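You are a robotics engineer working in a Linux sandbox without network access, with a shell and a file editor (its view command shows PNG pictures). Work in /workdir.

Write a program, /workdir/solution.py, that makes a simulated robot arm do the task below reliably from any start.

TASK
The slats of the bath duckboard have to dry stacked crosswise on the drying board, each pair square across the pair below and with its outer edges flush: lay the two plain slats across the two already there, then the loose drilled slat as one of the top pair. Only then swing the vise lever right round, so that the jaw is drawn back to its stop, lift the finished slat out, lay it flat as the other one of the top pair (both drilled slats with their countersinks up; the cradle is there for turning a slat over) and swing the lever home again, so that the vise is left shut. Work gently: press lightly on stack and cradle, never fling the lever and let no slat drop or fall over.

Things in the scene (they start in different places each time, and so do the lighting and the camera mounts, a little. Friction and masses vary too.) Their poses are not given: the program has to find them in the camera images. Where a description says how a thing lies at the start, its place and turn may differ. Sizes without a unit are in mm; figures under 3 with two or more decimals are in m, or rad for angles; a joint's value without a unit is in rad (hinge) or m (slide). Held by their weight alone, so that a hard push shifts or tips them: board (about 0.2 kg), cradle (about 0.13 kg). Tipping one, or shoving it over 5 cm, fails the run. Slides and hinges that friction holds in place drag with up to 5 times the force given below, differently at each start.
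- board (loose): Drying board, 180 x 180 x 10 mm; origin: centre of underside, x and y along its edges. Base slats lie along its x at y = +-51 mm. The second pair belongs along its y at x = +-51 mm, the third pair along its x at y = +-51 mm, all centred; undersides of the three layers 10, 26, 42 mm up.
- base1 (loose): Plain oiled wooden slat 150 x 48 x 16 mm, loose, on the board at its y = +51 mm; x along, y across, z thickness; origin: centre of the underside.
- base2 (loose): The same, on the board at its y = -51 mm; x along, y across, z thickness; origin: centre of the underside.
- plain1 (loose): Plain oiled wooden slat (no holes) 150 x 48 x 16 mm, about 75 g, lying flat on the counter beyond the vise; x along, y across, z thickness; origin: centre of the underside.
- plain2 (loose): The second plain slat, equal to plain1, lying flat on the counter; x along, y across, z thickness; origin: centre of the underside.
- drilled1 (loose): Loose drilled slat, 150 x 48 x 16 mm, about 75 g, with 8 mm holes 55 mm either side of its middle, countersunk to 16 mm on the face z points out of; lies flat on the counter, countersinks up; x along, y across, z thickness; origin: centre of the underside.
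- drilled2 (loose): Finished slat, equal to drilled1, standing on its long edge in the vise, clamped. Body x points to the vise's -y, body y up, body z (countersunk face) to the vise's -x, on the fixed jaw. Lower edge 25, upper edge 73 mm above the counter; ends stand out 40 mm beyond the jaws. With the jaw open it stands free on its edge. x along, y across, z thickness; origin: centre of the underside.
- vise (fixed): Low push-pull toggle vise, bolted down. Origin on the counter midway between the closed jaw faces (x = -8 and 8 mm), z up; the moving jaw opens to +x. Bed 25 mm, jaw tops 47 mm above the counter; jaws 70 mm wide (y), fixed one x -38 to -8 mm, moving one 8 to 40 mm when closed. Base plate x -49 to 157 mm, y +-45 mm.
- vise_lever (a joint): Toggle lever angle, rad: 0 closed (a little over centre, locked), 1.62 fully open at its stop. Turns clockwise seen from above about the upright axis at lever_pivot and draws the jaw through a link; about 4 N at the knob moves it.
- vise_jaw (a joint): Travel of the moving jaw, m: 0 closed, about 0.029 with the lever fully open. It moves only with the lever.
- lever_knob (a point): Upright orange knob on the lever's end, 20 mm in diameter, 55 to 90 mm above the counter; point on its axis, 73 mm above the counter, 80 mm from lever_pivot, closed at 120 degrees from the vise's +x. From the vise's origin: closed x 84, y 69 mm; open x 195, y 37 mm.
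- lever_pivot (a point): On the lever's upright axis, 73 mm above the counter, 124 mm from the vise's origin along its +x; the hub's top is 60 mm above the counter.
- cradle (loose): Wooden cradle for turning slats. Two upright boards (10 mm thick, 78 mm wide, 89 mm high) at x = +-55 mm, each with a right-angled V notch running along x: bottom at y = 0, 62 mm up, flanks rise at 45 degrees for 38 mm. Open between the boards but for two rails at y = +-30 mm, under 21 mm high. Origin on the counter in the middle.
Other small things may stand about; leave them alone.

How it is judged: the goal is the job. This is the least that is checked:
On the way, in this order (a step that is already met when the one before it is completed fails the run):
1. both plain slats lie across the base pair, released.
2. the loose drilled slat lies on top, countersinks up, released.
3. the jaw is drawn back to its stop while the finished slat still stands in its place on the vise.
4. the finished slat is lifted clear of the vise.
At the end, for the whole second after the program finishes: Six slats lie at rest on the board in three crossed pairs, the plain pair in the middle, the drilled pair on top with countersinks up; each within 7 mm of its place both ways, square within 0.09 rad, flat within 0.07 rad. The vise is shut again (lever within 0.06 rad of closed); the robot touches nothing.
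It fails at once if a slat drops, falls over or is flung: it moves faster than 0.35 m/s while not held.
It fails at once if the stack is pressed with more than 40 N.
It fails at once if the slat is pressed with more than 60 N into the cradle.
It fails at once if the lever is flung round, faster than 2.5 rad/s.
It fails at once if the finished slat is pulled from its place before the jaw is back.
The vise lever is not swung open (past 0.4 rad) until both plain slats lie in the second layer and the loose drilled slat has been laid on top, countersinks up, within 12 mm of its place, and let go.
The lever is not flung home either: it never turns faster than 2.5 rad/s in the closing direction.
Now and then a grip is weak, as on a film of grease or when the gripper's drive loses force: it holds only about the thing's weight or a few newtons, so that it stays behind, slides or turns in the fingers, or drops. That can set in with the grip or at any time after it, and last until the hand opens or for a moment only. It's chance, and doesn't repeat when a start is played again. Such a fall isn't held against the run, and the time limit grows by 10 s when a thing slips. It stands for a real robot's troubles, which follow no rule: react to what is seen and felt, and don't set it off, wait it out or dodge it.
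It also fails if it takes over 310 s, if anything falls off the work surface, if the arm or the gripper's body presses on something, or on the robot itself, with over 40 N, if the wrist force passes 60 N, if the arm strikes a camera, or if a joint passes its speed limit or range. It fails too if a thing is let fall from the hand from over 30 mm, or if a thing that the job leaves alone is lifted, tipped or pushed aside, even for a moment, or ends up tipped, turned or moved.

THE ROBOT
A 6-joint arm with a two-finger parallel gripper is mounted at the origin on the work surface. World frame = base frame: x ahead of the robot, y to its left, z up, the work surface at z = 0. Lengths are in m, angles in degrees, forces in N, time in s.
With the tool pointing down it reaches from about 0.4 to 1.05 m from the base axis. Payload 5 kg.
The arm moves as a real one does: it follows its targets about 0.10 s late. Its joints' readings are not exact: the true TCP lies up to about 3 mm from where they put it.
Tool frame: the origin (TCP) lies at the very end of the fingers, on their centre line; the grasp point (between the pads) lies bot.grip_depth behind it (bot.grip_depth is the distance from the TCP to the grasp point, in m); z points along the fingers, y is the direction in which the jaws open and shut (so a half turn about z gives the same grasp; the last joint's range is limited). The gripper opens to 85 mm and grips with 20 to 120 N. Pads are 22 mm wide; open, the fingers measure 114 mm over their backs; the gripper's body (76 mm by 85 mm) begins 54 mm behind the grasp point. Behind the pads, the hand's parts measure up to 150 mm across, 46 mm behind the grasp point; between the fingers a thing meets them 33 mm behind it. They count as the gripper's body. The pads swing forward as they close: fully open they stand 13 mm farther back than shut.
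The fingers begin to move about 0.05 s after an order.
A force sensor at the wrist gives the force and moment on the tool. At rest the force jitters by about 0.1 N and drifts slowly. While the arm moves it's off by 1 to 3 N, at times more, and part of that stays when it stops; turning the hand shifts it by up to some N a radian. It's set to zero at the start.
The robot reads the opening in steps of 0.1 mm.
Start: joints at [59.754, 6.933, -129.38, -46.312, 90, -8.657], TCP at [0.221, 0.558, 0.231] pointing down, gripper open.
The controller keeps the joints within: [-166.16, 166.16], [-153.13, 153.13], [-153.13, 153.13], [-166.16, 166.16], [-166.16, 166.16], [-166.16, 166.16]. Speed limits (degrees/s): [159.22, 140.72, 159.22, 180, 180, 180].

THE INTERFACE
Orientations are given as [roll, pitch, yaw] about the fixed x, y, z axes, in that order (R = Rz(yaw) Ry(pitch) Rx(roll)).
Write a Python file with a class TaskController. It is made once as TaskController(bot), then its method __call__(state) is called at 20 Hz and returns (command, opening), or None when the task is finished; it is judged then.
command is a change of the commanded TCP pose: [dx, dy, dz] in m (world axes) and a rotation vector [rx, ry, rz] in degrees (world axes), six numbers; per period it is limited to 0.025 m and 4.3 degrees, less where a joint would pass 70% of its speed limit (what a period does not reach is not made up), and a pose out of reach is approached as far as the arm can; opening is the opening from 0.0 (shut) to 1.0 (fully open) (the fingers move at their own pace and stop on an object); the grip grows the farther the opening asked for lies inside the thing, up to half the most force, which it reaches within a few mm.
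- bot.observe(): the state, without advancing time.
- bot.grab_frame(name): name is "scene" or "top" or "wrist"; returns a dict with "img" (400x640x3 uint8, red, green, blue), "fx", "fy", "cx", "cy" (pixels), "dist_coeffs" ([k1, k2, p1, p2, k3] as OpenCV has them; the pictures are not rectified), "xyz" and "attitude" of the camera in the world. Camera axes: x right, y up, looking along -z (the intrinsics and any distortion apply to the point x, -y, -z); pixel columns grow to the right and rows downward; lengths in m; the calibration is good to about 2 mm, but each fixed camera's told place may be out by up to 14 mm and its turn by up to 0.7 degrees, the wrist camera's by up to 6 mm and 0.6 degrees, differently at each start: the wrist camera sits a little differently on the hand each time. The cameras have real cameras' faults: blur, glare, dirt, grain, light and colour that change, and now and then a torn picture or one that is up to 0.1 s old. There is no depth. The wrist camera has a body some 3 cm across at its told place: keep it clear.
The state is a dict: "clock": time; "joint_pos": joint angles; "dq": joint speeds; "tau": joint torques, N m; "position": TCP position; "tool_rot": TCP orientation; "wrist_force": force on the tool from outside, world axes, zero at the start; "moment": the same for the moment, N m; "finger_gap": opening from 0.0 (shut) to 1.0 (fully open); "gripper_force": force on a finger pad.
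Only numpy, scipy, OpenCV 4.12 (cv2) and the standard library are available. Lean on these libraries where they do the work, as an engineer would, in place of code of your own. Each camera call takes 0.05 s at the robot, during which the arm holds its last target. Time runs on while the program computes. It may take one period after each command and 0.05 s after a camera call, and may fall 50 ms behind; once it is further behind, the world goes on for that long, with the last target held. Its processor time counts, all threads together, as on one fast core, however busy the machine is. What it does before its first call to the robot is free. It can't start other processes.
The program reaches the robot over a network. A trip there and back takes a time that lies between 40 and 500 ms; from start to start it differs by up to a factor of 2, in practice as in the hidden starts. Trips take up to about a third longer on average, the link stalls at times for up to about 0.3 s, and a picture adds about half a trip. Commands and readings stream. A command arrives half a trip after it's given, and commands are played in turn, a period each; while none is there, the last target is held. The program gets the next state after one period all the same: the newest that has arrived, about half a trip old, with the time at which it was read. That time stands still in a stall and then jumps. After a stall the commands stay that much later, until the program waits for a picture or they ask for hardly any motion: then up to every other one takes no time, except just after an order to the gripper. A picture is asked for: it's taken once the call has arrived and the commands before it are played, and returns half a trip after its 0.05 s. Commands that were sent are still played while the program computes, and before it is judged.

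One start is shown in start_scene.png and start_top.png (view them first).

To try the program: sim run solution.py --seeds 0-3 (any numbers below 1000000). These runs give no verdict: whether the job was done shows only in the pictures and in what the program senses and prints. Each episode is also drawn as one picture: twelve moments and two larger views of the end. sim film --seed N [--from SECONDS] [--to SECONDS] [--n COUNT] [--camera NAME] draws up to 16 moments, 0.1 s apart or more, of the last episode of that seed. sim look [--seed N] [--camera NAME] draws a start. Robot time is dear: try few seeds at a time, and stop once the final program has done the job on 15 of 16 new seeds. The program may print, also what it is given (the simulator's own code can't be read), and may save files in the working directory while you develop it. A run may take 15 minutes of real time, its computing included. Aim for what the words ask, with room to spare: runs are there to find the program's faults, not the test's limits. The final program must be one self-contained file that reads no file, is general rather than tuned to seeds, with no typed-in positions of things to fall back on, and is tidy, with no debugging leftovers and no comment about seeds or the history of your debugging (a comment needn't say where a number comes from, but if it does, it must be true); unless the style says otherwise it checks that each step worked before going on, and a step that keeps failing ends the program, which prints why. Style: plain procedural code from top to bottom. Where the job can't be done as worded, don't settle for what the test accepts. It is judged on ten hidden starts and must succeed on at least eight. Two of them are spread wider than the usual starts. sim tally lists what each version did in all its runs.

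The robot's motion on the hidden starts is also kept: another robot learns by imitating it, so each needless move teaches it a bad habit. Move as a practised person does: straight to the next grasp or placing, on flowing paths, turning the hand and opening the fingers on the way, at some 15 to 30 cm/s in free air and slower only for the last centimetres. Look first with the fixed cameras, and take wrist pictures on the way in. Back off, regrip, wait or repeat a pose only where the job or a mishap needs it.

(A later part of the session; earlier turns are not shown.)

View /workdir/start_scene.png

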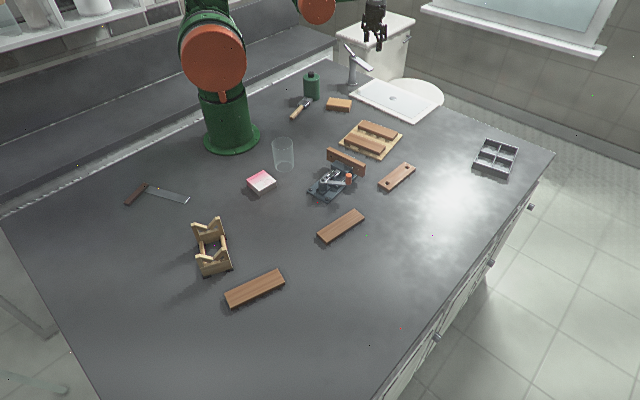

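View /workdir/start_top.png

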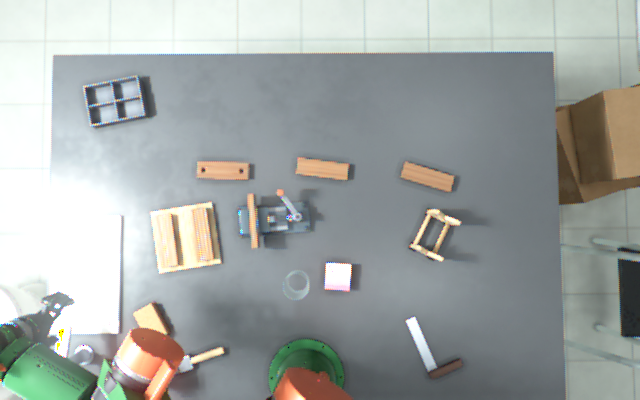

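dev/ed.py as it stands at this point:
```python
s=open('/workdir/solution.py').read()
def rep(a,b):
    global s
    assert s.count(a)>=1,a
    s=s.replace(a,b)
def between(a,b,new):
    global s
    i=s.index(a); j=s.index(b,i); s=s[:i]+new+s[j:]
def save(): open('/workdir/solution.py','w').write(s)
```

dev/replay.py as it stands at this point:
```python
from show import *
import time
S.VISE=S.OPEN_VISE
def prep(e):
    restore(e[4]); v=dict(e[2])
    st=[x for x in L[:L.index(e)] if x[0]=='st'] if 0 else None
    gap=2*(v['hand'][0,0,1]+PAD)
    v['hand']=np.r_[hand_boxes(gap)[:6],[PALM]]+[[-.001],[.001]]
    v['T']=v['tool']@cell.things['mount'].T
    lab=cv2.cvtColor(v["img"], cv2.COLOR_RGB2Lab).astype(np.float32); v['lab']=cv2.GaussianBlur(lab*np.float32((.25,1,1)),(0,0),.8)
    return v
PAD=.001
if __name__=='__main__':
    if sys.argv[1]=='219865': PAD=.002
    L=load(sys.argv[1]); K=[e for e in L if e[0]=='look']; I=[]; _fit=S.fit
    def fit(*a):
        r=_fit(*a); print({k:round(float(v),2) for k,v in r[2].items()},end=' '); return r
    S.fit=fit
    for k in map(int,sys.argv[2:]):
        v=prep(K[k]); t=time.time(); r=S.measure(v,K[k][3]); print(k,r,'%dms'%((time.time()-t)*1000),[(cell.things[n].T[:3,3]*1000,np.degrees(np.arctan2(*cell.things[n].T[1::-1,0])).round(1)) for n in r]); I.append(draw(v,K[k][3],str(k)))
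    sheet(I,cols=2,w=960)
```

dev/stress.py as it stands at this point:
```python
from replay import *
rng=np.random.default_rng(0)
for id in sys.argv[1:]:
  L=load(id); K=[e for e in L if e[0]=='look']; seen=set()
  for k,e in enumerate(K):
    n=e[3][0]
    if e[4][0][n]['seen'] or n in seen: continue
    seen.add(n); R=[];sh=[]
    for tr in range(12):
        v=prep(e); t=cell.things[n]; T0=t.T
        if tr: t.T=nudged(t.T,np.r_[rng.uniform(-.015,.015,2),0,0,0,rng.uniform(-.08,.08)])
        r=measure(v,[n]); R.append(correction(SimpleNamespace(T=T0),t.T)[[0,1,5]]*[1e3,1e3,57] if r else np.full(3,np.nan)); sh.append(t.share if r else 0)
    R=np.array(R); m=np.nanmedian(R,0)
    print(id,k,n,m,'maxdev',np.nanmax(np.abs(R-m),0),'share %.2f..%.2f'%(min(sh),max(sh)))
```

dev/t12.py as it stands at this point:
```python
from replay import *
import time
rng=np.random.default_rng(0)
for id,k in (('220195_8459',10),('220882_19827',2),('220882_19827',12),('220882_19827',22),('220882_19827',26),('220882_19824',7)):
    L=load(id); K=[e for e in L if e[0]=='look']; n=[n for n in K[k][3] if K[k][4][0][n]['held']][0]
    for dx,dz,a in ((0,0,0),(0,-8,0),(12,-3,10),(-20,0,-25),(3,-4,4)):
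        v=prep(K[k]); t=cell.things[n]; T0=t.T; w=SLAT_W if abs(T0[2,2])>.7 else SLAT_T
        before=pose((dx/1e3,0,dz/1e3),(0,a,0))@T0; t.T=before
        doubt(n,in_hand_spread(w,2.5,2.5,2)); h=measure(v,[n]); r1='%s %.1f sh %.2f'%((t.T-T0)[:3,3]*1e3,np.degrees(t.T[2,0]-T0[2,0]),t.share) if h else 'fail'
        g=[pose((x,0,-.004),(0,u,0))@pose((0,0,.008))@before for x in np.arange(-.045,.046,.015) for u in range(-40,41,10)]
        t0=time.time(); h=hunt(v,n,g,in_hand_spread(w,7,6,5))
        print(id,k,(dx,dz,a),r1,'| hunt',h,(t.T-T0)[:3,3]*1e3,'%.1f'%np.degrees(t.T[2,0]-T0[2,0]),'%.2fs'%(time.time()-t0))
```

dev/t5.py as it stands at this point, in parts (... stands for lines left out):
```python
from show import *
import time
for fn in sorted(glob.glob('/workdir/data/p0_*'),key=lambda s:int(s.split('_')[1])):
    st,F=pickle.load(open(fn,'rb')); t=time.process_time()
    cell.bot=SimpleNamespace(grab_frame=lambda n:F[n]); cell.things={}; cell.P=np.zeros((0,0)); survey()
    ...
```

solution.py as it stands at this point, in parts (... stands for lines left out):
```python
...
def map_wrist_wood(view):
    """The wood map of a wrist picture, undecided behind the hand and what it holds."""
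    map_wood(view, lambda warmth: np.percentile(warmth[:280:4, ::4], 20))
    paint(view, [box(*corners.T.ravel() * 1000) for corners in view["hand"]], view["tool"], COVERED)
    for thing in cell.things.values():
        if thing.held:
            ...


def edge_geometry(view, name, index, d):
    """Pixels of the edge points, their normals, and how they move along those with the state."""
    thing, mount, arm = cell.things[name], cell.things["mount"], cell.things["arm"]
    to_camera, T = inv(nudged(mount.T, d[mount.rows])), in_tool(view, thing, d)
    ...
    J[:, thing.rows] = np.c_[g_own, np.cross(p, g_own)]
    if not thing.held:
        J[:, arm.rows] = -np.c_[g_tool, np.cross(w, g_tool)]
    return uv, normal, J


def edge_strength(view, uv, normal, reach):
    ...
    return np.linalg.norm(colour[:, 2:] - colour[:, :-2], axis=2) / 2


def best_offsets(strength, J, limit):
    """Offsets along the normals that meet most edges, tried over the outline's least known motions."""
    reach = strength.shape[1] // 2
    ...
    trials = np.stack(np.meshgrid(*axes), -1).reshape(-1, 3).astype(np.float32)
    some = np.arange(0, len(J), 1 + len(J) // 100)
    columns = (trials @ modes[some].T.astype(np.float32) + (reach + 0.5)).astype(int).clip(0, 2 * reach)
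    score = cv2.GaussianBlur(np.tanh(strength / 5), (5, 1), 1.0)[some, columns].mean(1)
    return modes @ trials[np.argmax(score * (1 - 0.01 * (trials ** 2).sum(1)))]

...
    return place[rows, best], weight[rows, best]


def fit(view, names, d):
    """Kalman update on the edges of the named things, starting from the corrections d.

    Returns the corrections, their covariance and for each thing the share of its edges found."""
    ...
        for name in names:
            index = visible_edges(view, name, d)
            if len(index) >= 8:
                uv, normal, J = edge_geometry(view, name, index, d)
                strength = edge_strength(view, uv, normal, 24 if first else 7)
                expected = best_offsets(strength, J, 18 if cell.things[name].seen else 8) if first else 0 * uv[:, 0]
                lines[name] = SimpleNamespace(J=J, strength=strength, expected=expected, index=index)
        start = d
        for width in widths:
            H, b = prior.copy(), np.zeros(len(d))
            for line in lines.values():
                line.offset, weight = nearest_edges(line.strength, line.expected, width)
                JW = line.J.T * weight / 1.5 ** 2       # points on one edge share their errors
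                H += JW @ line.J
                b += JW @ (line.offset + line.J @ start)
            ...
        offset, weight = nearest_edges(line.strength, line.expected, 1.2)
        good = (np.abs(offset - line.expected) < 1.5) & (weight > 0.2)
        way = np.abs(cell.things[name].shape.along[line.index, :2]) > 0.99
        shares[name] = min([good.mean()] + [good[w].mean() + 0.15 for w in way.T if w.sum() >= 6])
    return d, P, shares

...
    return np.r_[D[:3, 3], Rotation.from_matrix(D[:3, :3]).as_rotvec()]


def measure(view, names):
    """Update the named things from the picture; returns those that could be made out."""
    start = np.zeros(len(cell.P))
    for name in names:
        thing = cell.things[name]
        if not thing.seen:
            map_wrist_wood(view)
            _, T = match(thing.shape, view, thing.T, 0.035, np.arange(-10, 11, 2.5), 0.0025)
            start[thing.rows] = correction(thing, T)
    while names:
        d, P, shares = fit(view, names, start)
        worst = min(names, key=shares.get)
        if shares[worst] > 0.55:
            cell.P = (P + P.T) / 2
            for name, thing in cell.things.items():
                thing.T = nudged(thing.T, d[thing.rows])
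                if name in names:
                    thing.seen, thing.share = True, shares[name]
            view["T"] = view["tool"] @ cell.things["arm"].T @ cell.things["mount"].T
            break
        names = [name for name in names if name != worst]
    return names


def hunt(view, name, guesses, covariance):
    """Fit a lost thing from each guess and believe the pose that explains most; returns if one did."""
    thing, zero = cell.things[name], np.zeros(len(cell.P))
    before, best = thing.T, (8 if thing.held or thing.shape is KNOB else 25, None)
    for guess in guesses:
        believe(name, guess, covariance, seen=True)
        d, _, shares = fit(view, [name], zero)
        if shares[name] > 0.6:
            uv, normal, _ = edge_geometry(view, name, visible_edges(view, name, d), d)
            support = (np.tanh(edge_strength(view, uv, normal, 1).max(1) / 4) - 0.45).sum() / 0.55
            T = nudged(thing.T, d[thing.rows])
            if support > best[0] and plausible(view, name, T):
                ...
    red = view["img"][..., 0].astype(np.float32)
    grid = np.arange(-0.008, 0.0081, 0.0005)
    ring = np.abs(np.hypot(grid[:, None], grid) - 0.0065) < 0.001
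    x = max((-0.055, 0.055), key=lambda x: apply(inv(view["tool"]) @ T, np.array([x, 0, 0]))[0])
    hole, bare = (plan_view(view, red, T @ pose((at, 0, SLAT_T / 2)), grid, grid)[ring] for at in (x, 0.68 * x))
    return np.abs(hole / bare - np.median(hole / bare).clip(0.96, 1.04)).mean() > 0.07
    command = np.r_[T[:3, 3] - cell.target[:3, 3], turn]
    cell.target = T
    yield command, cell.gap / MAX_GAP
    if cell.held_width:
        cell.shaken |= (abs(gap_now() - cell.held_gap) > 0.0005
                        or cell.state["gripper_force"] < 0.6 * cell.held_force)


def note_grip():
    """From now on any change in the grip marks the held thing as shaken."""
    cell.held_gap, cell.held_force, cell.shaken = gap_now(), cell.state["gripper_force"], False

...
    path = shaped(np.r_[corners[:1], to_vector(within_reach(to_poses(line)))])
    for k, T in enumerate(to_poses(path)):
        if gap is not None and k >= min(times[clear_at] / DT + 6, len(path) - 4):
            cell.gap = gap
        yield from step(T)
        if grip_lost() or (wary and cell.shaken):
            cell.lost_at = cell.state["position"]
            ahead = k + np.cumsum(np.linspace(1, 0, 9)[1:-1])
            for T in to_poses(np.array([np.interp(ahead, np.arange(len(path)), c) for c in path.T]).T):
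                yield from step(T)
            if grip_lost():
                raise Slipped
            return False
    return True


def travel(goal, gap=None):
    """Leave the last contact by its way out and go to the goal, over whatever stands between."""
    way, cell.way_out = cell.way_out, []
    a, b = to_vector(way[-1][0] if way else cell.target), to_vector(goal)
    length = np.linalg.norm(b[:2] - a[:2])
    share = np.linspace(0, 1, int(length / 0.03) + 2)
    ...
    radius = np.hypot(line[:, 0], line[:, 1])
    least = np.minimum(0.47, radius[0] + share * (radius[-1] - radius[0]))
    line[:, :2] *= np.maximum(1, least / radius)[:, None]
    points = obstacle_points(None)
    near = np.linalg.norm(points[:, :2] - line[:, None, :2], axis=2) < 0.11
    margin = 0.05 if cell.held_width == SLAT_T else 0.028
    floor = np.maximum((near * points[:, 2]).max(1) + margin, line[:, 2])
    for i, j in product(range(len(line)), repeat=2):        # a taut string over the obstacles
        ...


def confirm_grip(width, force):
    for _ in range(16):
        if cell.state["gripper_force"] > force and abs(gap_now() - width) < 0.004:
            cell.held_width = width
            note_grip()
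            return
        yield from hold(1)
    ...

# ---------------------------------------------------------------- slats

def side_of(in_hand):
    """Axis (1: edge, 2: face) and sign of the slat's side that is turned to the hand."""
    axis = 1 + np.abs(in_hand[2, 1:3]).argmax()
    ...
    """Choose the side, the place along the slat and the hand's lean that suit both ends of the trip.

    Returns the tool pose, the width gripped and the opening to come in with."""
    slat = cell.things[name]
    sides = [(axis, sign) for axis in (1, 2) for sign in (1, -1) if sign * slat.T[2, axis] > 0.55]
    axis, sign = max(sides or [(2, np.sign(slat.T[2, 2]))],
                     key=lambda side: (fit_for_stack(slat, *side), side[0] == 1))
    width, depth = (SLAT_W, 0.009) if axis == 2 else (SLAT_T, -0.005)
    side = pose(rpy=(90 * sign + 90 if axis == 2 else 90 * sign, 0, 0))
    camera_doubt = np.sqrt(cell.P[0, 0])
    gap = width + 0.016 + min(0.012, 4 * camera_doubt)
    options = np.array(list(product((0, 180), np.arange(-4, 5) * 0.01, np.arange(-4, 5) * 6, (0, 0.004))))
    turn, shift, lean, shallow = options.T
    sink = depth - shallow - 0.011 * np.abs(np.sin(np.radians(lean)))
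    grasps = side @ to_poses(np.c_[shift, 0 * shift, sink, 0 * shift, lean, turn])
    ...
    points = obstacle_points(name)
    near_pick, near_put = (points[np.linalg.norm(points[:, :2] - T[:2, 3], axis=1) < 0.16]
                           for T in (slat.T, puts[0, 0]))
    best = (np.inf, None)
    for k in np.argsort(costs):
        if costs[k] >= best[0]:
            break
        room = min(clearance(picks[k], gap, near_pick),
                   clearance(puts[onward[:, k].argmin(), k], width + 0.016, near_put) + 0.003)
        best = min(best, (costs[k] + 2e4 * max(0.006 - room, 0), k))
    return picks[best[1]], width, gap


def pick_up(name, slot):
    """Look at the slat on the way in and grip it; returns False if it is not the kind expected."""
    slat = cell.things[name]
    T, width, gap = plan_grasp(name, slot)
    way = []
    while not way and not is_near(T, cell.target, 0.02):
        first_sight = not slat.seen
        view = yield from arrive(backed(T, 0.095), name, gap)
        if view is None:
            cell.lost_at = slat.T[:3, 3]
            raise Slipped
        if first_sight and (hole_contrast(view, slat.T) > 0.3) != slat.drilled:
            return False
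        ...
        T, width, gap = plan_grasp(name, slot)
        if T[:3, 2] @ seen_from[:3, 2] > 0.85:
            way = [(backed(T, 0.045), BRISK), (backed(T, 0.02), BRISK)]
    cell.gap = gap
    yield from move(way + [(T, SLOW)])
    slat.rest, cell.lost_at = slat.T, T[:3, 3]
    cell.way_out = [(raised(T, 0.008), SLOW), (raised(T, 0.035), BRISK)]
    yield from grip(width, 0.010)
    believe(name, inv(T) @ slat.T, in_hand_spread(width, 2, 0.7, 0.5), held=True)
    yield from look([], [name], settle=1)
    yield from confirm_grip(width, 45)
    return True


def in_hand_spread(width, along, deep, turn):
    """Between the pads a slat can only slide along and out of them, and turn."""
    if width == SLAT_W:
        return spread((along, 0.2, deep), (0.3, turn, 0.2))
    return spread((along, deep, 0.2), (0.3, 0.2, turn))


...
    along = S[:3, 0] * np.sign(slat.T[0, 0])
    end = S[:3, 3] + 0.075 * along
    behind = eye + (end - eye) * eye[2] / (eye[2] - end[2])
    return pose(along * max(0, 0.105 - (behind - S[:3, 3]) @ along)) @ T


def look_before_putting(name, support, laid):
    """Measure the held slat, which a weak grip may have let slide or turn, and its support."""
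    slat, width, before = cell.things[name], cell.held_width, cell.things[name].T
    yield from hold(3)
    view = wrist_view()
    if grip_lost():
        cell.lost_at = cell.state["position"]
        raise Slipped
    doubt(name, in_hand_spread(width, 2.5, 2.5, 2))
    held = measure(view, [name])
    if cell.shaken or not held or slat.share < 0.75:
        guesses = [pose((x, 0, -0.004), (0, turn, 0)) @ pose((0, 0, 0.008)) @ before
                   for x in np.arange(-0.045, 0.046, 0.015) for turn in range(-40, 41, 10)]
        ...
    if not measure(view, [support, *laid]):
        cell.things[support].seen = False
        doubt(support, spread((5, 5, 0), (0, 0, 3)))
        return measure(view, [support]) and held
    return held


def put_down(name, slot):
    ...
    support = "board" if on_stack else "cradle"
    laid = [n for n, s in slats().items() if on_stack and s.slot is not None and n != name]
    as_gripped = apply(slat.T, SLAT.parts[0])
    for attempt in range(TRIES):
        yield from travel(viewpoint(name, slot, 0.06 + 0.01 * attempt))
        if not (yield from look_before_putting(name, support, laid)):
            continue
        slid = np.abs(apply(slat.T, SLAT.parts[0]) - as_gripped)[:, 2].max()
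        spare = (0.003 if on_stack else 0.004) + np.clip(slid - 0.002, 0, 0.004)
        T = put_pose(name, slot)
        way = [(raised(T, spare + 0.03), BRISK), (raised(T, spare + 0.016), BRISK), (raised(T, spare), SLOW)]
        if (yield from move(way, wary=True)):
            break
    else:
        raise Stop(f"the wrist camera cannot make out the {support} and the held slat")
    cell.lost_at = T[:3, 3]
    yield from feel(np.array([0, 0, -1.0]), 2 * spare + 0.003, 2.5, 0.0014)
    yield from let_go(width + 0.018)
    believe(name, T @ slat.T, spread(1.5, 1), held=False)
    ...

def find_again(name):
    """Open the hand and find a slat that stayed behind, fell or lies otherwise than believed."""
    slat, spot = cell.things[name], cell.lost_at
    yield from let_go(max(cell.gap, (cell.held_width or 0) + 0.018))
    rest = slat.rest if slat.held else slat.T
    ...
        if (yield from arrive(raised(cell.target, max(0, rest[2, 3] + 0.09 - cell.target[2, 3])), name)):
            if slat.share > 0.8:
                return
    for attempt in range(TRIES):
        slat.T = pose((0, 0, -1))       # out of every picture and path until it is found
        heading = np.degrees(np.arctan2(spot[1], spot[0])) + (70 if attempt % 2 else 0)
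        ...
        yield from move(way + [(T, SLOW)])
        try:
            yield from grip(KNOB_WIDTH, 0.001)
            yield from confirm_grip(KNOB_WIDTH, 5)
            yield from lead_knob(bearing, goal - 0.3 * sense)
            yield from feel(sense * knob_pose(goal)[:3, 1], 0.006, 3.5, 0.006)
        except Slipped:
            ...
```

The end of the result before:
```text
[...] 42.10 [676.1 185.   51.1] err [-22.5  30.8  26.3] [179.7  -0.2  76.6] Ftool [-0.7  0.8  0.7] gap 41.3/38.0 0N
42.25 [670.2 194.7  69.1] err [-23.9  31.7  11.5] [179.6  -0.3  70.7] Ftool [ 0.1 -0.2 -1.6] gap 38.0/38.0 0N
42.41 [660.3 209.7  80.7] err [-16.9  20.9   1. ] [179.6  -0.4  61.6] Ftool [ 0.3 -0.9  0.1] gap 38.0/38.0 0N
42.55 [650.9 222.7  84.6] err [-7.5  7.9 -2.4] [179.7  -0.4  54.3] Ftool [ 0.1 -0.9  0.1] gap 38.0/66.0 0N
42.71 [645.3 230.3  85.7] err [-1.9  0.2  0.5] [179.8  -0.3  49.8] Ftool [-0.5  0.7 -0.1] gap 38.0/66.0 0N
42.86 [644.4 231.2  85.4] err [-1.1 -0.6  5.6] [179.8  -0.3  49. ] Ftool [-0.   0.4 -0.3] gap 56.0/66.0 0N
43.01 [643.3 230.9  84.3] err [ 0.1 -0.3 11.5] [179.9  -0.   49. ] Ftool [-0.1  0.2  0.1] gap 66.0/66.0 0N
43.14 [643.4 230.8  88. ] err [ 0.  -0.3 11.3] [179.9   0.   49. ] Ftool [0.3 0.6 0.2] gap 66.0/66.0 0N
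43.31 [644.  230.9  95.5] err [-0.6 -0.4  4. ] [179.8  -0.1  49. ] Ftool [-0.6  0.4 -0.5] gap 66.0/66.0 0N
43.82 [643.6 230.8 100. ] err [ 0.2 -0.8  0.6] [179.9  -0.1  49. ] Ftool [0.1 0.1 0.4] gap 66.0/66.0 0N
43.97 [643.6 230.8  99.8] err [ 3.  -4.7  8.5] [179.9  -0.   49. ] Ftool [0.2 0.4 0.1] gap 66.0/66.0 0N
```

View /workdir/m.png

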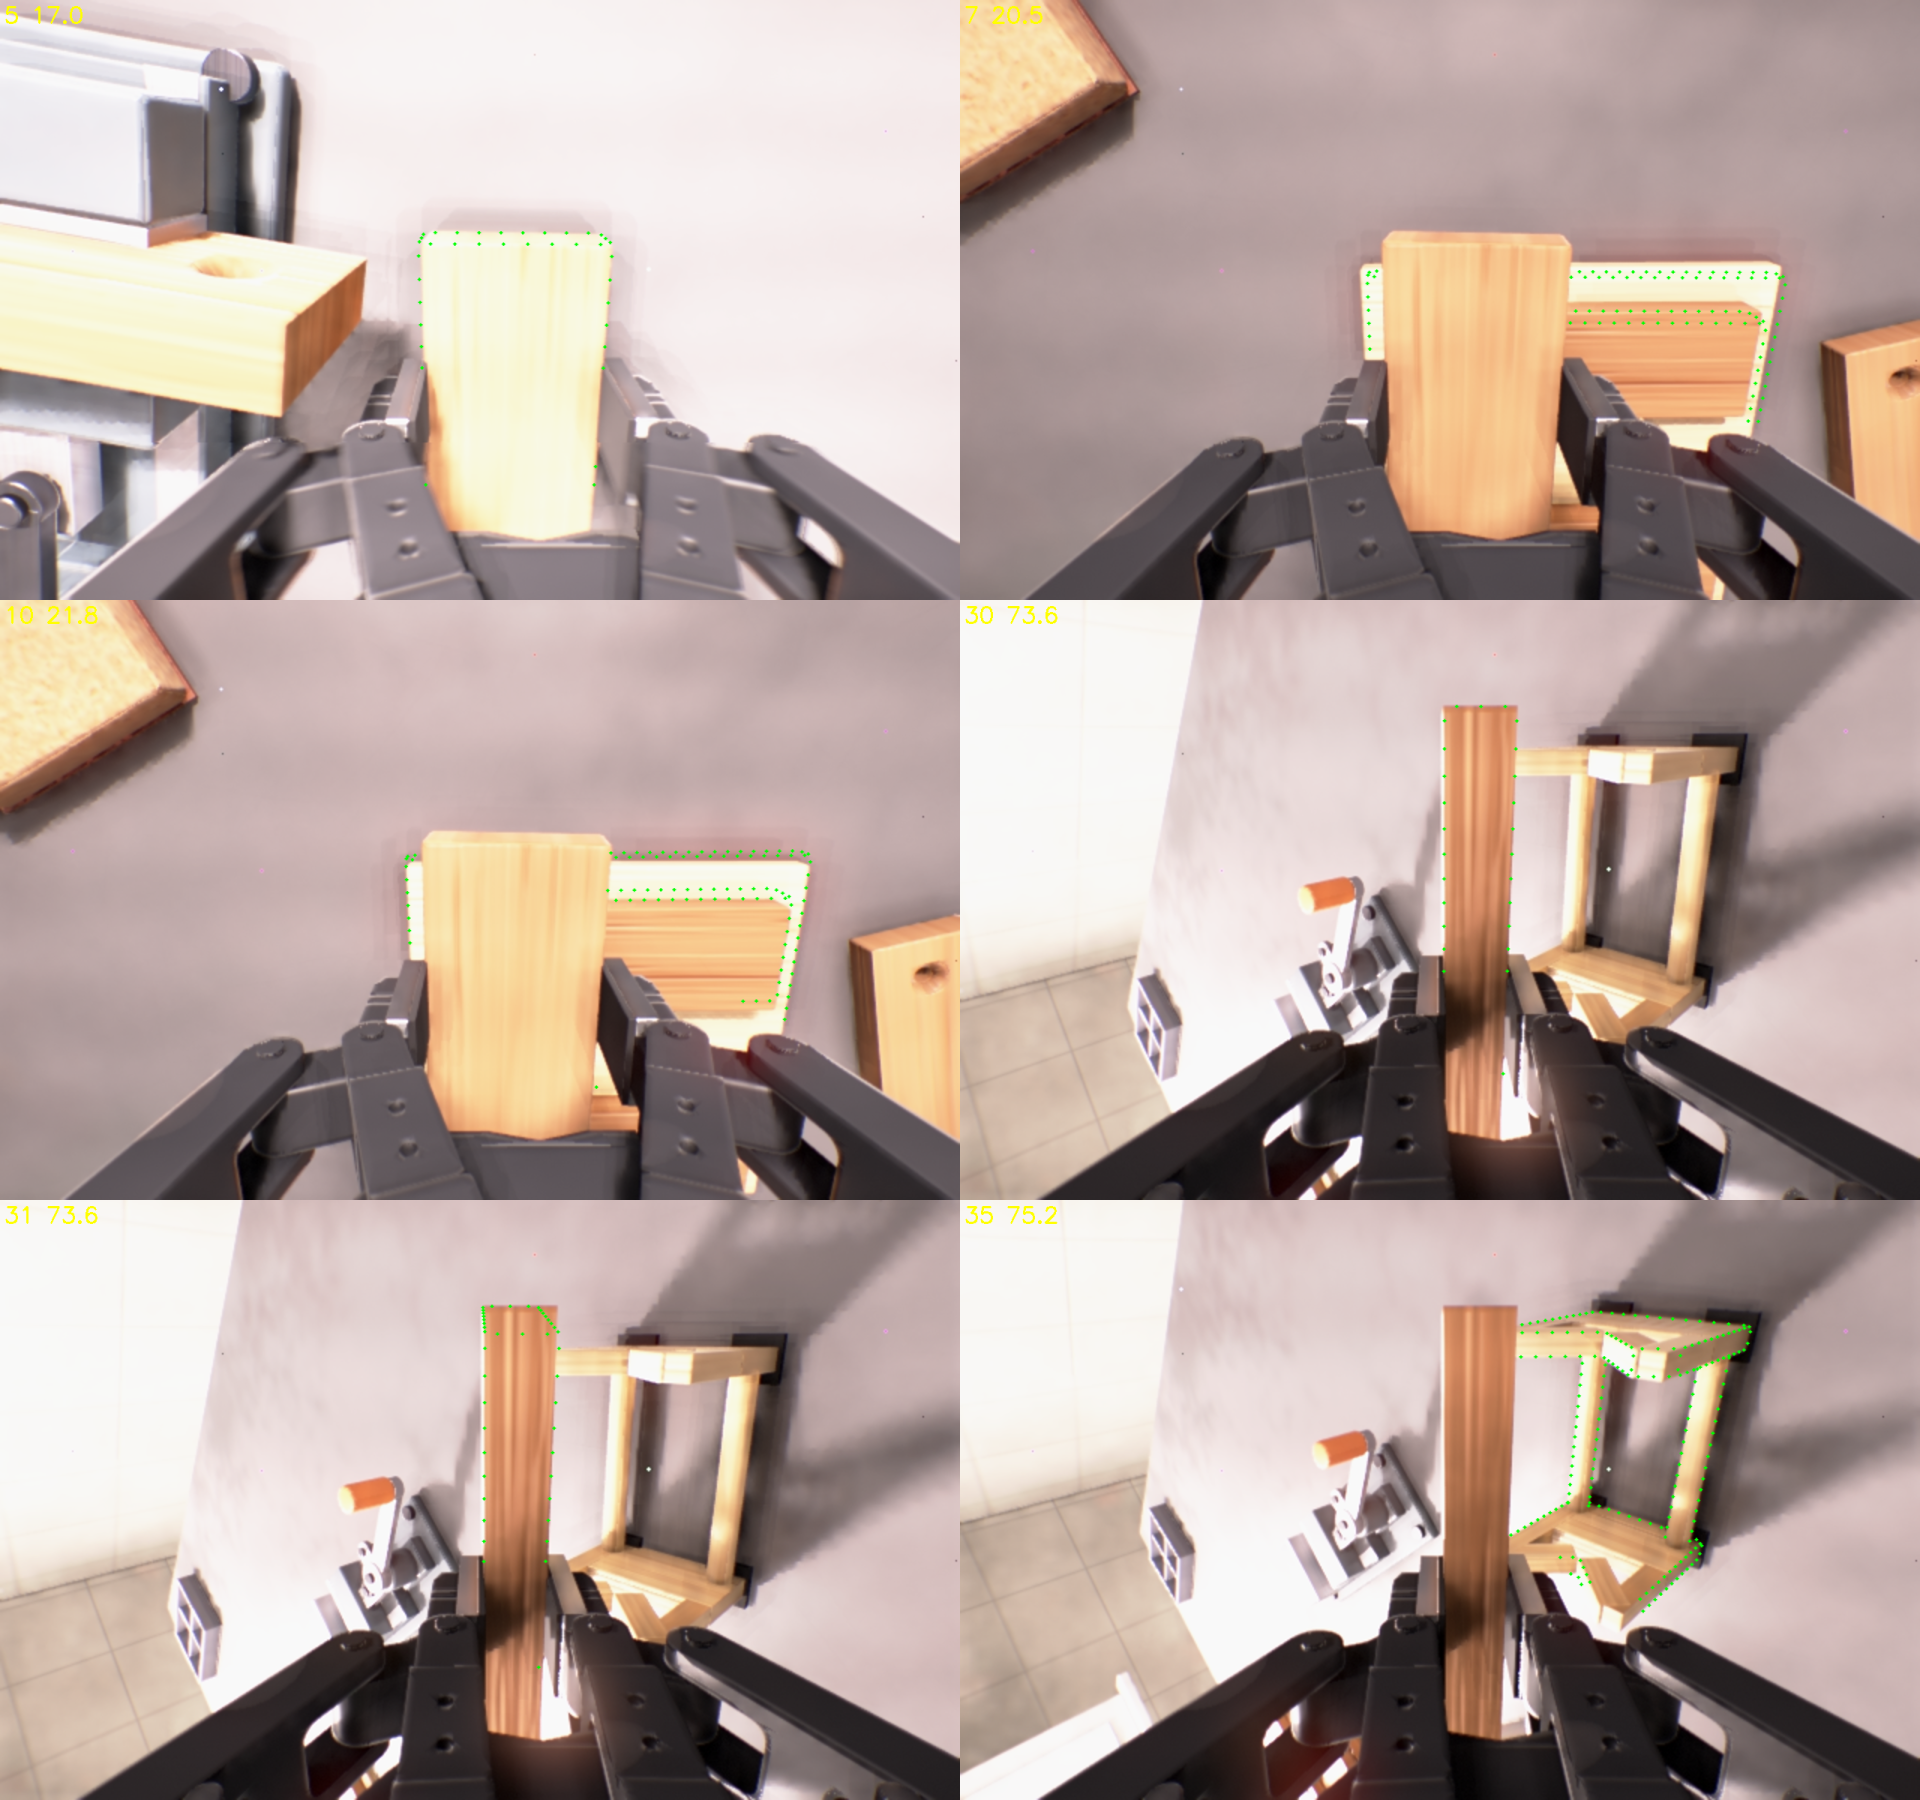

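```bash
cd /workdir/dev; python3 - <<'E'
from ed import *
rep('''    """Pixels of the edge points, their normals, and how they move along those with the state."""''',
'''    """Pixels of the edge points, their normals, how they move along those with the state, and
    their votes, which are small for an edge seen end on."""''')
rep('''    return uv, normal, J
''','''    return uv, normal, J, np.minimum(1, np.linalg.norm(tangent, axis=1) * -q[:, 2] / view["fx"] * 1.3)
''')
rep("def best_offsets(strength, J, limit):","def best_offsets(strength, J, votes, limit):")
rep("[some, columns].mean(1)","[some, columns] @ votes[some]")
rep("def fit(view, names, d):","def fit(view, names, d, limit=18):")
rep("starting from the corrections d.","searching up to limit pixels from the\n    corrections d.")
rep("uv, normal, J = edge_geometry(view, name, index, d)","uv, normal, J, votes = edge_geometry(view, name, index, d)")
rep("best_offsets(strength, J, 18 if cell.things[name].seen else 8) if first else 0 * uv[:, 0]","best_offsets(strength, J, votes, limit) if first else 0 * votes")
rep("expected=expected, index=index)","expected=expected, index=index, votes=votes)")
rep("line.J.T * weight / 1.5 ** 2       #","line.J.T * weight * line.votes / 1.5 ** 2       #")
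rep("min([good.mean()] + [good[w].mean() + 0.15 for w in way.T if w.sum() >= 6])","min([np.average(good, weights=line.votes)]\n                           + [good[w].mean() + 0.15 for w in way.T if line.votes[w].sum() > 5.5])")
between("def measure(","def hunt(",'''def measure(view, names):
    """Update the named things from the picture; returns those that could be made out."""
    start, limits = np.zeros(len(cell.P)), [18]
    for thing in (cell.things[name] for name in names):
        if not thing.seen:
            map_wrist_wood(view)
            _, T = match(thing.shape, view, thing.T, 0.035, np.arange(-10, 11, 2.5), 0.0025)
            start[thing.rows], limits = correction(thing, T), [6, 18]
    while names:
        d, P, shares = max((fit(view, names, start, limit) for limit in limits),
                           key=lambda result: sum(result[2].values()))
        if min(shares.values()) > 0.55:
            cell.P = (P + P.T) / 2
            for name, thing in cell.things.items():
                thing.T = nudged(thing.T, d[thing.rows])
                if name in names:
                    thing.seen, thing.share = True, shares[name]
            view["T"] = view["tool"] @ cell.things["arm"].T @ cell.things["mount"].T
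            break
        names = [name for name in names if shares[name] > min(shares.values())]
    return names


''')
rep("uv, normal, _ = edge_geometry","uv, normal, _, votes = edge_geometry")
rep("support = (np.tanh(edge_strength(view, uv, normal, 1).max(1) / 4) - 0.45).sum() / 0.55","support = votes @ (2 * np.tanh(edge_strength(view, uv, normal, 1).max(1) / 4) - 1)")
rep("(8 if thing.held or thing.shape is KNOB else 25, None)","(5 if thing.held or thing.shape is KNOB else 15, None)")
rep('''    paint(view, [box(*corners''','''    lightness, yellow = view["lab"][..., 0] + 4, view["lab"][..., 2] - 128      # pale, overexposed wood
    cast = np.percentile((yellow / lightness)[:280:4, ::4], 20)
    view["wood"] = np.maximum(view["wood"], np.clip((yellow - cast * lightness - 6) / 5, 0, 1))
    paint(view, [box(*corners''')
between("    x = max((-0.055","def look(",'''    x = min((-0.055, 0.055), key=lambda x: abs(pixels(view, apply(inv(view["T"]) @ T, np.array([x, 0, 0])))[1] - 130))
    hole, bare = (plan_view(view, red, T @ pose((at, 0, SLAT_T / 2)), grid, grid)[ring] for at in (x, 0.68 * x))
    return np.abs(np.log(hole + 1) - np.log(bare + 1)).mean() > 0.08


''')
rep("product((0, 180), np.arange(-4, 5) * 0.01, np.arange(-4, 5) * 6, (0, 0.004))))","product((0, 180), SHIFTS, LEANS, (0, 0.005))))")
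rep("def side_of",'''SHIFTS = np.array([-66, -55, -42, -30, -20, -10, 0, 10, 20, 30, 42, 55, 66]) / 1000     # along the slat
LEANS = (-36, -26, -18, -12, -6, 0, 6, 12, 18, 26, 36)                                # about the jaw axis


def side_of''')
between("    best = (np.inf, None)","def pick_up",'''    best = (np.inf, None)
    for k in np.argsort(costs):
        if costs[k] >= best[0]:
            break
        room = clearance(picks[k], gap, near_pick)
        if room > -0.003 and arm_layout(picks[k])[1] > -0.015:
            room = min(room, clearance(puts[onward[:, k].argmin(), k], width + 0.016, near_put) + 0.003)
            best = min(best, (costs[k] + 2e4 * max(0.005 - room, 0), k))
    if best[1] is None:
        raise Stop(f"{name} lies where the hand cannot get at it")
    return picks[best[1]], width, gap


''')
between("    cell.gap = gap\n    yield from move(way","def in_hand_spread",'''    cell.gap = gap
    yield from move(way + [(T, SLOW)])
    slat.rest = slat.T
    cell.way_out = [(raised(T, 0.008), SLOW), (raised(T, 0.035), BRISK)]
    for _ in range(2):
        yield from grip(width, 0.010)
        believe(name, inv(T) @ slat.rest, in_hand_spread(width, 2, 0.7, 0.5), held=True)
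        yield from look([], [name], settle=1)
        if (yield from confirm_grip(width, 45)):
            return True
        print(f"the grip on {name} is weak: letting go")
        yield from let_go(gap)
        yield from hold(3)
    raise Slipped


''')
rep('''            note_grip()
            return
        yield from hold(1)
    raise Slipped
''','''            note_grip()
            return True
        yield from hold(1)
    return False
''')
rep("for _ in range(16):\n        if cell.state","for _ in range(12):\n        if cell.state")
rep('''            yield from confirm_grip(KNOB_WIDTH, 5)
''','''            if not (yield from confirm_grip(KNOB_WIDTH, 2)):
                raise Slipped
''')
rep('''        if view is None:
            cell.lost_at = slat.T[:3, 3]
            raise''','''        if view is None:
            raise''')
rep("    cell.lost_at = T[:3, 3]\n","")
rep('''            cell.lost_at = cell.state["position"]
            ahead''','''            ahead''')
rep('''        cell.lost_at = cell.state["position"]
''','')
rep('''    if cell.held_width:
''','''    if cell.held_width and not grip_lost():
        cell.last_held_at = cell.state["position"]
''')
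rep('''            note_grip()
            return True''','''            cell.last_held_at = cell.state["position"]
            note_grip()
            return True''')
rep("    slat.rest = slat.T\n    cell.way_out","    slat.rest, cell.last_held_at = slat.T, T[:3, 3]\n    cell.way_out")
between('    slat, spot = cell.things[name], cell.lost_at','    for attempt in range(TRIES):\n        slat.T = pose((0, 0, -1))','''    slat = cell.things[name]
    was_held = slat.held
    rest, spot = (slat.rest, cell.last_held_at) if was_held else (slat.T, slat.T[:3, 3])
    yield from let_go(max(cell.gap, (cell.held_width or 0) + 0.018))
    believe(name, rest, spread(3, 3), held=False, slot=None)
    low = cell.target[2, 3] < spot[2] + 0.02 and spot[2] < 0.1
    cell.way_out = [(backed(cell.target, 0.03), BRISK)] if low else []
    if was_held and not low and np.linalg.norm(rest[:3, 3] - spot) < 0.045:
        return      # it has hardly moved: the look on the way in will tell
''')
between("    if cell.shaken or not held","    note_grip()\n    doubt(support",'''    if not held or slat.share < 0.8:
        guesses = [pose((x, 0, -0.004), (0, turn, 0)) @ pose((0, 0, 0.008)) @ before
                   for x in np.arange(-0.045, 0.046, 0.015) for turn in range(-40, 41, 10)]
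        held = hunt(view, name, guesses, in_hand_spread(width, 7, 6, 5))
    elif cell.shaken:
        hunt(view, name, [slat.T], in_hand_spread(width, 4, 6, 4))
''')
rep('''        return measure(view, [support]) and held
    return held
''','''        measure(view, [support])
    return cell.things[support].seen, bool(held)
''')
rep('''may have let slide or turn, and its support."""''','''may have let slide or turn, and its support.

    Returns whether the support and whether the slat could be made out."""''')
rep('''        if not (yield from look_before_putting(name, support, laid)):
            continue
        slid = np.abs(apply(slat.T, SLAT.parts[0]) - as_gripped)[:, 2].max()
''','''        support_seen, slat_seen = yield from look_before_putting(name, support, laid)
        if not support_seen or (not slat_seen and attempt == 0):
            continue
        slid = np.abs(apply(slat.T, SLAT.parts[0]) - as_gripped)[:, 2].max() if slat_seen else 0.012
''')
rep("np.clip(slid - 0.002, 0, 0.004)","np.clip(slid - 0.002, 0, 0.005 if slat_seen else 0.01)")
rep("the {support} and the held slat","the {support}")
rep("along * max(0, 0.105 - (behind - S[:3, 3]) @ along))","along * np.clip(0.103 - (behind - S[:3, 3]) @ along, 0, 0.04))")
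rep('''axis=2) < 0.11
''','''axis=2) < 0.11 + overhang
''')
rep('''    points = obstacle_points(None)
''','''    points = obstacle_points(None)
    overhang = sum(abs(t.T[0, 3]) for t in cell.things.values() if t.held)
''')
save()
E
cat > t13.py <<'E'
from replay import *
import time
L=load('221127_28495'); K=[e for e in L if e[0]=='look']; restore(K[27][5]); cell.target=K[27][2]['tool']
_c=S.clearance
def show(n,slot):
    t=time.time()
    try: T,w,g=plan_grasp(n,slot)
    except Stop as e: return str(e)+' %.2fs'%(time.time()-t)
    G=inv(cell.things[n].T)@T
    return 'shift %d lean %d z %.0f room %.1f %.2fs'%(G[0,3]*1000,np.degrees(np.arcsin(G[0,2])),T[2,3]*1000,1000*clearance(T,g,obstacle_points(n)),time.time()-t)
print(show('finished slat',slot_pair(3)[0]))
for fn in sorted(glob.glob('/workdir/data/p0_*'),key=lambda s:int(s.split('_')[1])):
    st,F=pickle.load(open(fn,'rb')); cell.bot=SimpleNamespace(grab_frame=lambda n:F[n]); cell.things={}; cell.P=np.zeros((0,0)); believe('mount',np.eye(4),spread(3.5,.4)); survey(); cell.target=pose(st['position'],st['tool_rot'])
    print([show(n,slot_pair(3 if s.drilled else 2)[0]) for n,s in slats().items()])
E
python3 t13.py; python3 stress.py 220450_13809 220450_13814 221127_28493 221127_28495 221127_28490 221127_28489 220882_19826| grep -v "slat.*1.00..1.00"; python3 t12.py | head -12
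```

```text
shift 55 lean -18 z 5 room 9.8 0.07s
['shift 19 lean -12 z 1 room 4.5 0.02s', 'shift 0 lean 0 z -1 room 10.8 0.00s', 'shift 0 lean 0 z -1 room 10.8 0.00s']
['shift 0 lean 0 z -1 room 10.8 0.00s', 'shift 0 lean 0 z -1 room 10.8 0.00s', 'shift 0 lean 0 z -1 room 10.8 0.00s']
['shift 0 lean 0 z -1 room 10.8 0.00s', 'shift 0 lean 0 z -1 room 10.8 0.00s', 'shift -65 lean 6 z 0 room 5.3 0.05s']
['shift 0 lean 0 z -1 room 10.8 0.00s', 'shift 0 lean 0 z -1 room 10.8 0.00s', 'shift 0 lean 0 z -1 room 10.8 0.00s']
['shift 0 lean 0 z -1 room 10.8 0.00s', 'shift 19 lean 0 z -1 room 5.0 0.01s', 'shift 0 lean 0 z -1 room 10.8 0.00s']
['shift 0 lean 0 z -1 room 10.8 0.00s', 'shift 0 lean -11 z 1 room 10.6 0.00s', 'shift 0 lean -12 z 1 room 10.6 0.00s']
['shift 0 lean 0 z -1 room 6.0 0.00s', 'shift 0 lean 0 z -1 room 10.8 0.00s', 'shift 0 lean 0 z -1 room 10.8 0.00s']
['shift 0 lean 0 z -1 room 10.8 0.00s', 'shift 0 lean 0 z -1 room 10.8 0.00s', 'shift 0 lean 0 z -1 room 10.8 0.01s']
['shift 0 lean 0 z -1 room 10.8 0.00s', 'shift 0 lean 0 z -1 room 10.8 0.00s', 'shift 0 lean 0 z -1 room 10.8 0.00s']
['shift 0 lean 0 z -1 room 10.8 0.00s', 'shift 0 lean 0 z -1 room 10.8 0.00s', 'shift 0 lean 0 z -1 room 10.8 0.00s']
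['shift 0 lean 0 z -1 room 6.1 0.00s', 'shift 0 lean 0 z -1 room 10.8 0.00s', 'shift 0 lean 0 z -1 room 10.8 0.00s']
['shift 0 lean 0 z -1 room 10.8 0.00s', 'shift -20 lean 0 z -1 room 5.2 0.01s', 'shift 0 lean 0 z -1 room 10.8 0.00s']
['shift 0 lean 0 z -1 room 10.8 0.00s', 'shift 0 lean 0 z -1 room 10.8 0.00s', 'shift 0 lean 0 z -1 room 10.8 0.00s']
['shift 0 lean 0 z -1 room 10.8 0.00s', 'shift 0 lean 0 z -1 room 10.8 0.00s', 'shift 0 lean 0 z -1 room 10.8 0.00s']
['shift 0 lean 0 z -1 room 10.8 0.00s', 'shift 0 lean 0 z -1 room 10.8 0.00s', 'shift 0 lean 0 z -1 room 10.8 0.00s']
['shift 0 lean 0 z -1 room 10.8 0.00s', 'shift 0 lean 0 z -1 room 10.8 0.00s', 'shift 66 lean -12 z 1 room 4.6 0.08s']
220450_13809 3 board [ 6.9 -6.3  0.7] maxdev [0.2 0.4 0. ] share 0.81..0.84
220450_13814 3 board [ 7.4 -5.1  0.4] maxdev [0.1 0.7 0. ] share 0.89..0.91
221127_28493 0 slat 3 [-0.1 -3.2 -0.8] maxdev [2.1 1.5 0.1] share 0.82..0.92
221127_28493 7 board [-2.   4.1  0.5] maxdev [0.8 0.8 0.6] share 0.00..0.83
221127_28493 26 vise [-0.8  0.2 -1.3] maxdev [0.2 0.4 0.1] share 0.90..0.92
221127_28493 32 cradle [-2.3  4.7  0.5] maxdev [0.3 0.1 0. ] share 0.00..0.93
221127_28495 6 board [-0.5  0.3  1. ] maxdev [0.2 0.3 0. ] share 0.96..0.98
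221127_28495 21 vise [ 2.3 -1.6  0.3] maxdev [0.2 0.2 0. ] share 0.90..0.91
221127_28495 26 cradle [-2.4  4.   5.7] maxdev [0.3 0.2 0. ] share 0.89..0.89
221127_28490 3 board [-2.1 -2.2  2. ] maxdev [0.6 0.4 0. ] share 0.88..0.90
221127_28490 4 slat 1 [-0.1 -1.3  0.7] maxdev [0.8 0.8 0.1] share 0.97..0.98
221127_28490 28 vise [-1.9 -2.7  0.5] maxdev [0.2 0.4 0.1] share 0.89..0.91
221127_28490 33 cradle [-7.1  1.3  1.1] maxdev [0.3 0.3 0. ] share 0.90..0.91
221127_28489 3 board [ 3.7  7.2 -0.5] maxdev [0.2 0.4 0.1] share 0.94..0.96
221127_28489 11 slat 3 [-5.5  6.   1.2] maxdev [0.5 0.4 0. ] share 0.94..0.98
221127_28489 29 vise [ 5.5 -4.2  1.5] maxdev [0.2 0.3 0.1] share 0.89..0.91
221127_28489 34 cradle [-3.6 -4.   1.1] maxdev [0.3 0.3 0. ] share 0.94..0.94
220882_19826 3 board [2.3 1.8 1.4] maxdev [0.2 0.4 0.1] share 0.84..0.86
220882_19826 15 vise [-3.7  4.7  0.4] maxdev [0.3 0.5 0.1] share 0.92..0.95
220882_19826 20 cradle [ 0.9  2.7 -0. ] maxdev [0.4 0.2 0. ] share 0.93..0.95
220195_8459 10 (0, 0, 0) [ 2.4 -0.1  3. ] 0.5 sh 0.77 | hunt True [3.  0.  5.8] -2.9 0.42s
220195_8459 10 (0, -8, 0) [ 2.   0.1 -4.4] 2.6 sh 0.63 | hunt True [10.7 -0.   5.4] -2.6 0.35s
220195_8459 10 (12, -3, 10) [11.1  0.3 -1.2] -8.6 sh 0.67 | hunt True [ 2.7 -0.   5.4] -2.3 0.37s
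220195_8459 10 (-20, 0, -25) fail | hunt True [3.  0.  5.9] -2.9 0.34s
220195_8459 10 (3, -4, 4) [ 2.6 -0.1  3.1] -0.9 sh 0.77 | hunt True [ 2.9 -0.   5.6] -2.7 0.36s
220882_19827 2 (0, 0, 0) [0.2 0.  1.2] -0.4 sh 0.88 | hunt True [0.2 0.  1.5] -0.8 0.32s
220882_19827 2 (0, -8, 0) [ 0.  -0.  -0.7] 1.0 sh 0.84 | hunt True [0.2 0.  1.2] -0.6 0.31s
220882_19827 2 (12, -3, 10) fail | hunt True [0.2 0.  1.5] -0.8 0.34s
220882_19827 2 (-20, 0, -25) fail | hunt True [0.2 0.  1.6] -0.8 0.29s
220882_19827 2 (3, -4, 4) [ 0.3 -0.   1.4] -1.2 sh 0.91 | hunt True [0.3 0.  1.6] -1.0 0.32s
220882_19827 12 (0, 0, 0) [-0.   0.1  0.3] 0.2 sh 1.00 | hunt True [-0.   0.1  0.4] 0.2 0.34s
220882_19827 12 (0, -8, 0) [-0.1  0.  -0.4] 0.9 sh 1.00 | hunt True [-0.   0.1  0.2] 0.3 0.32s
```

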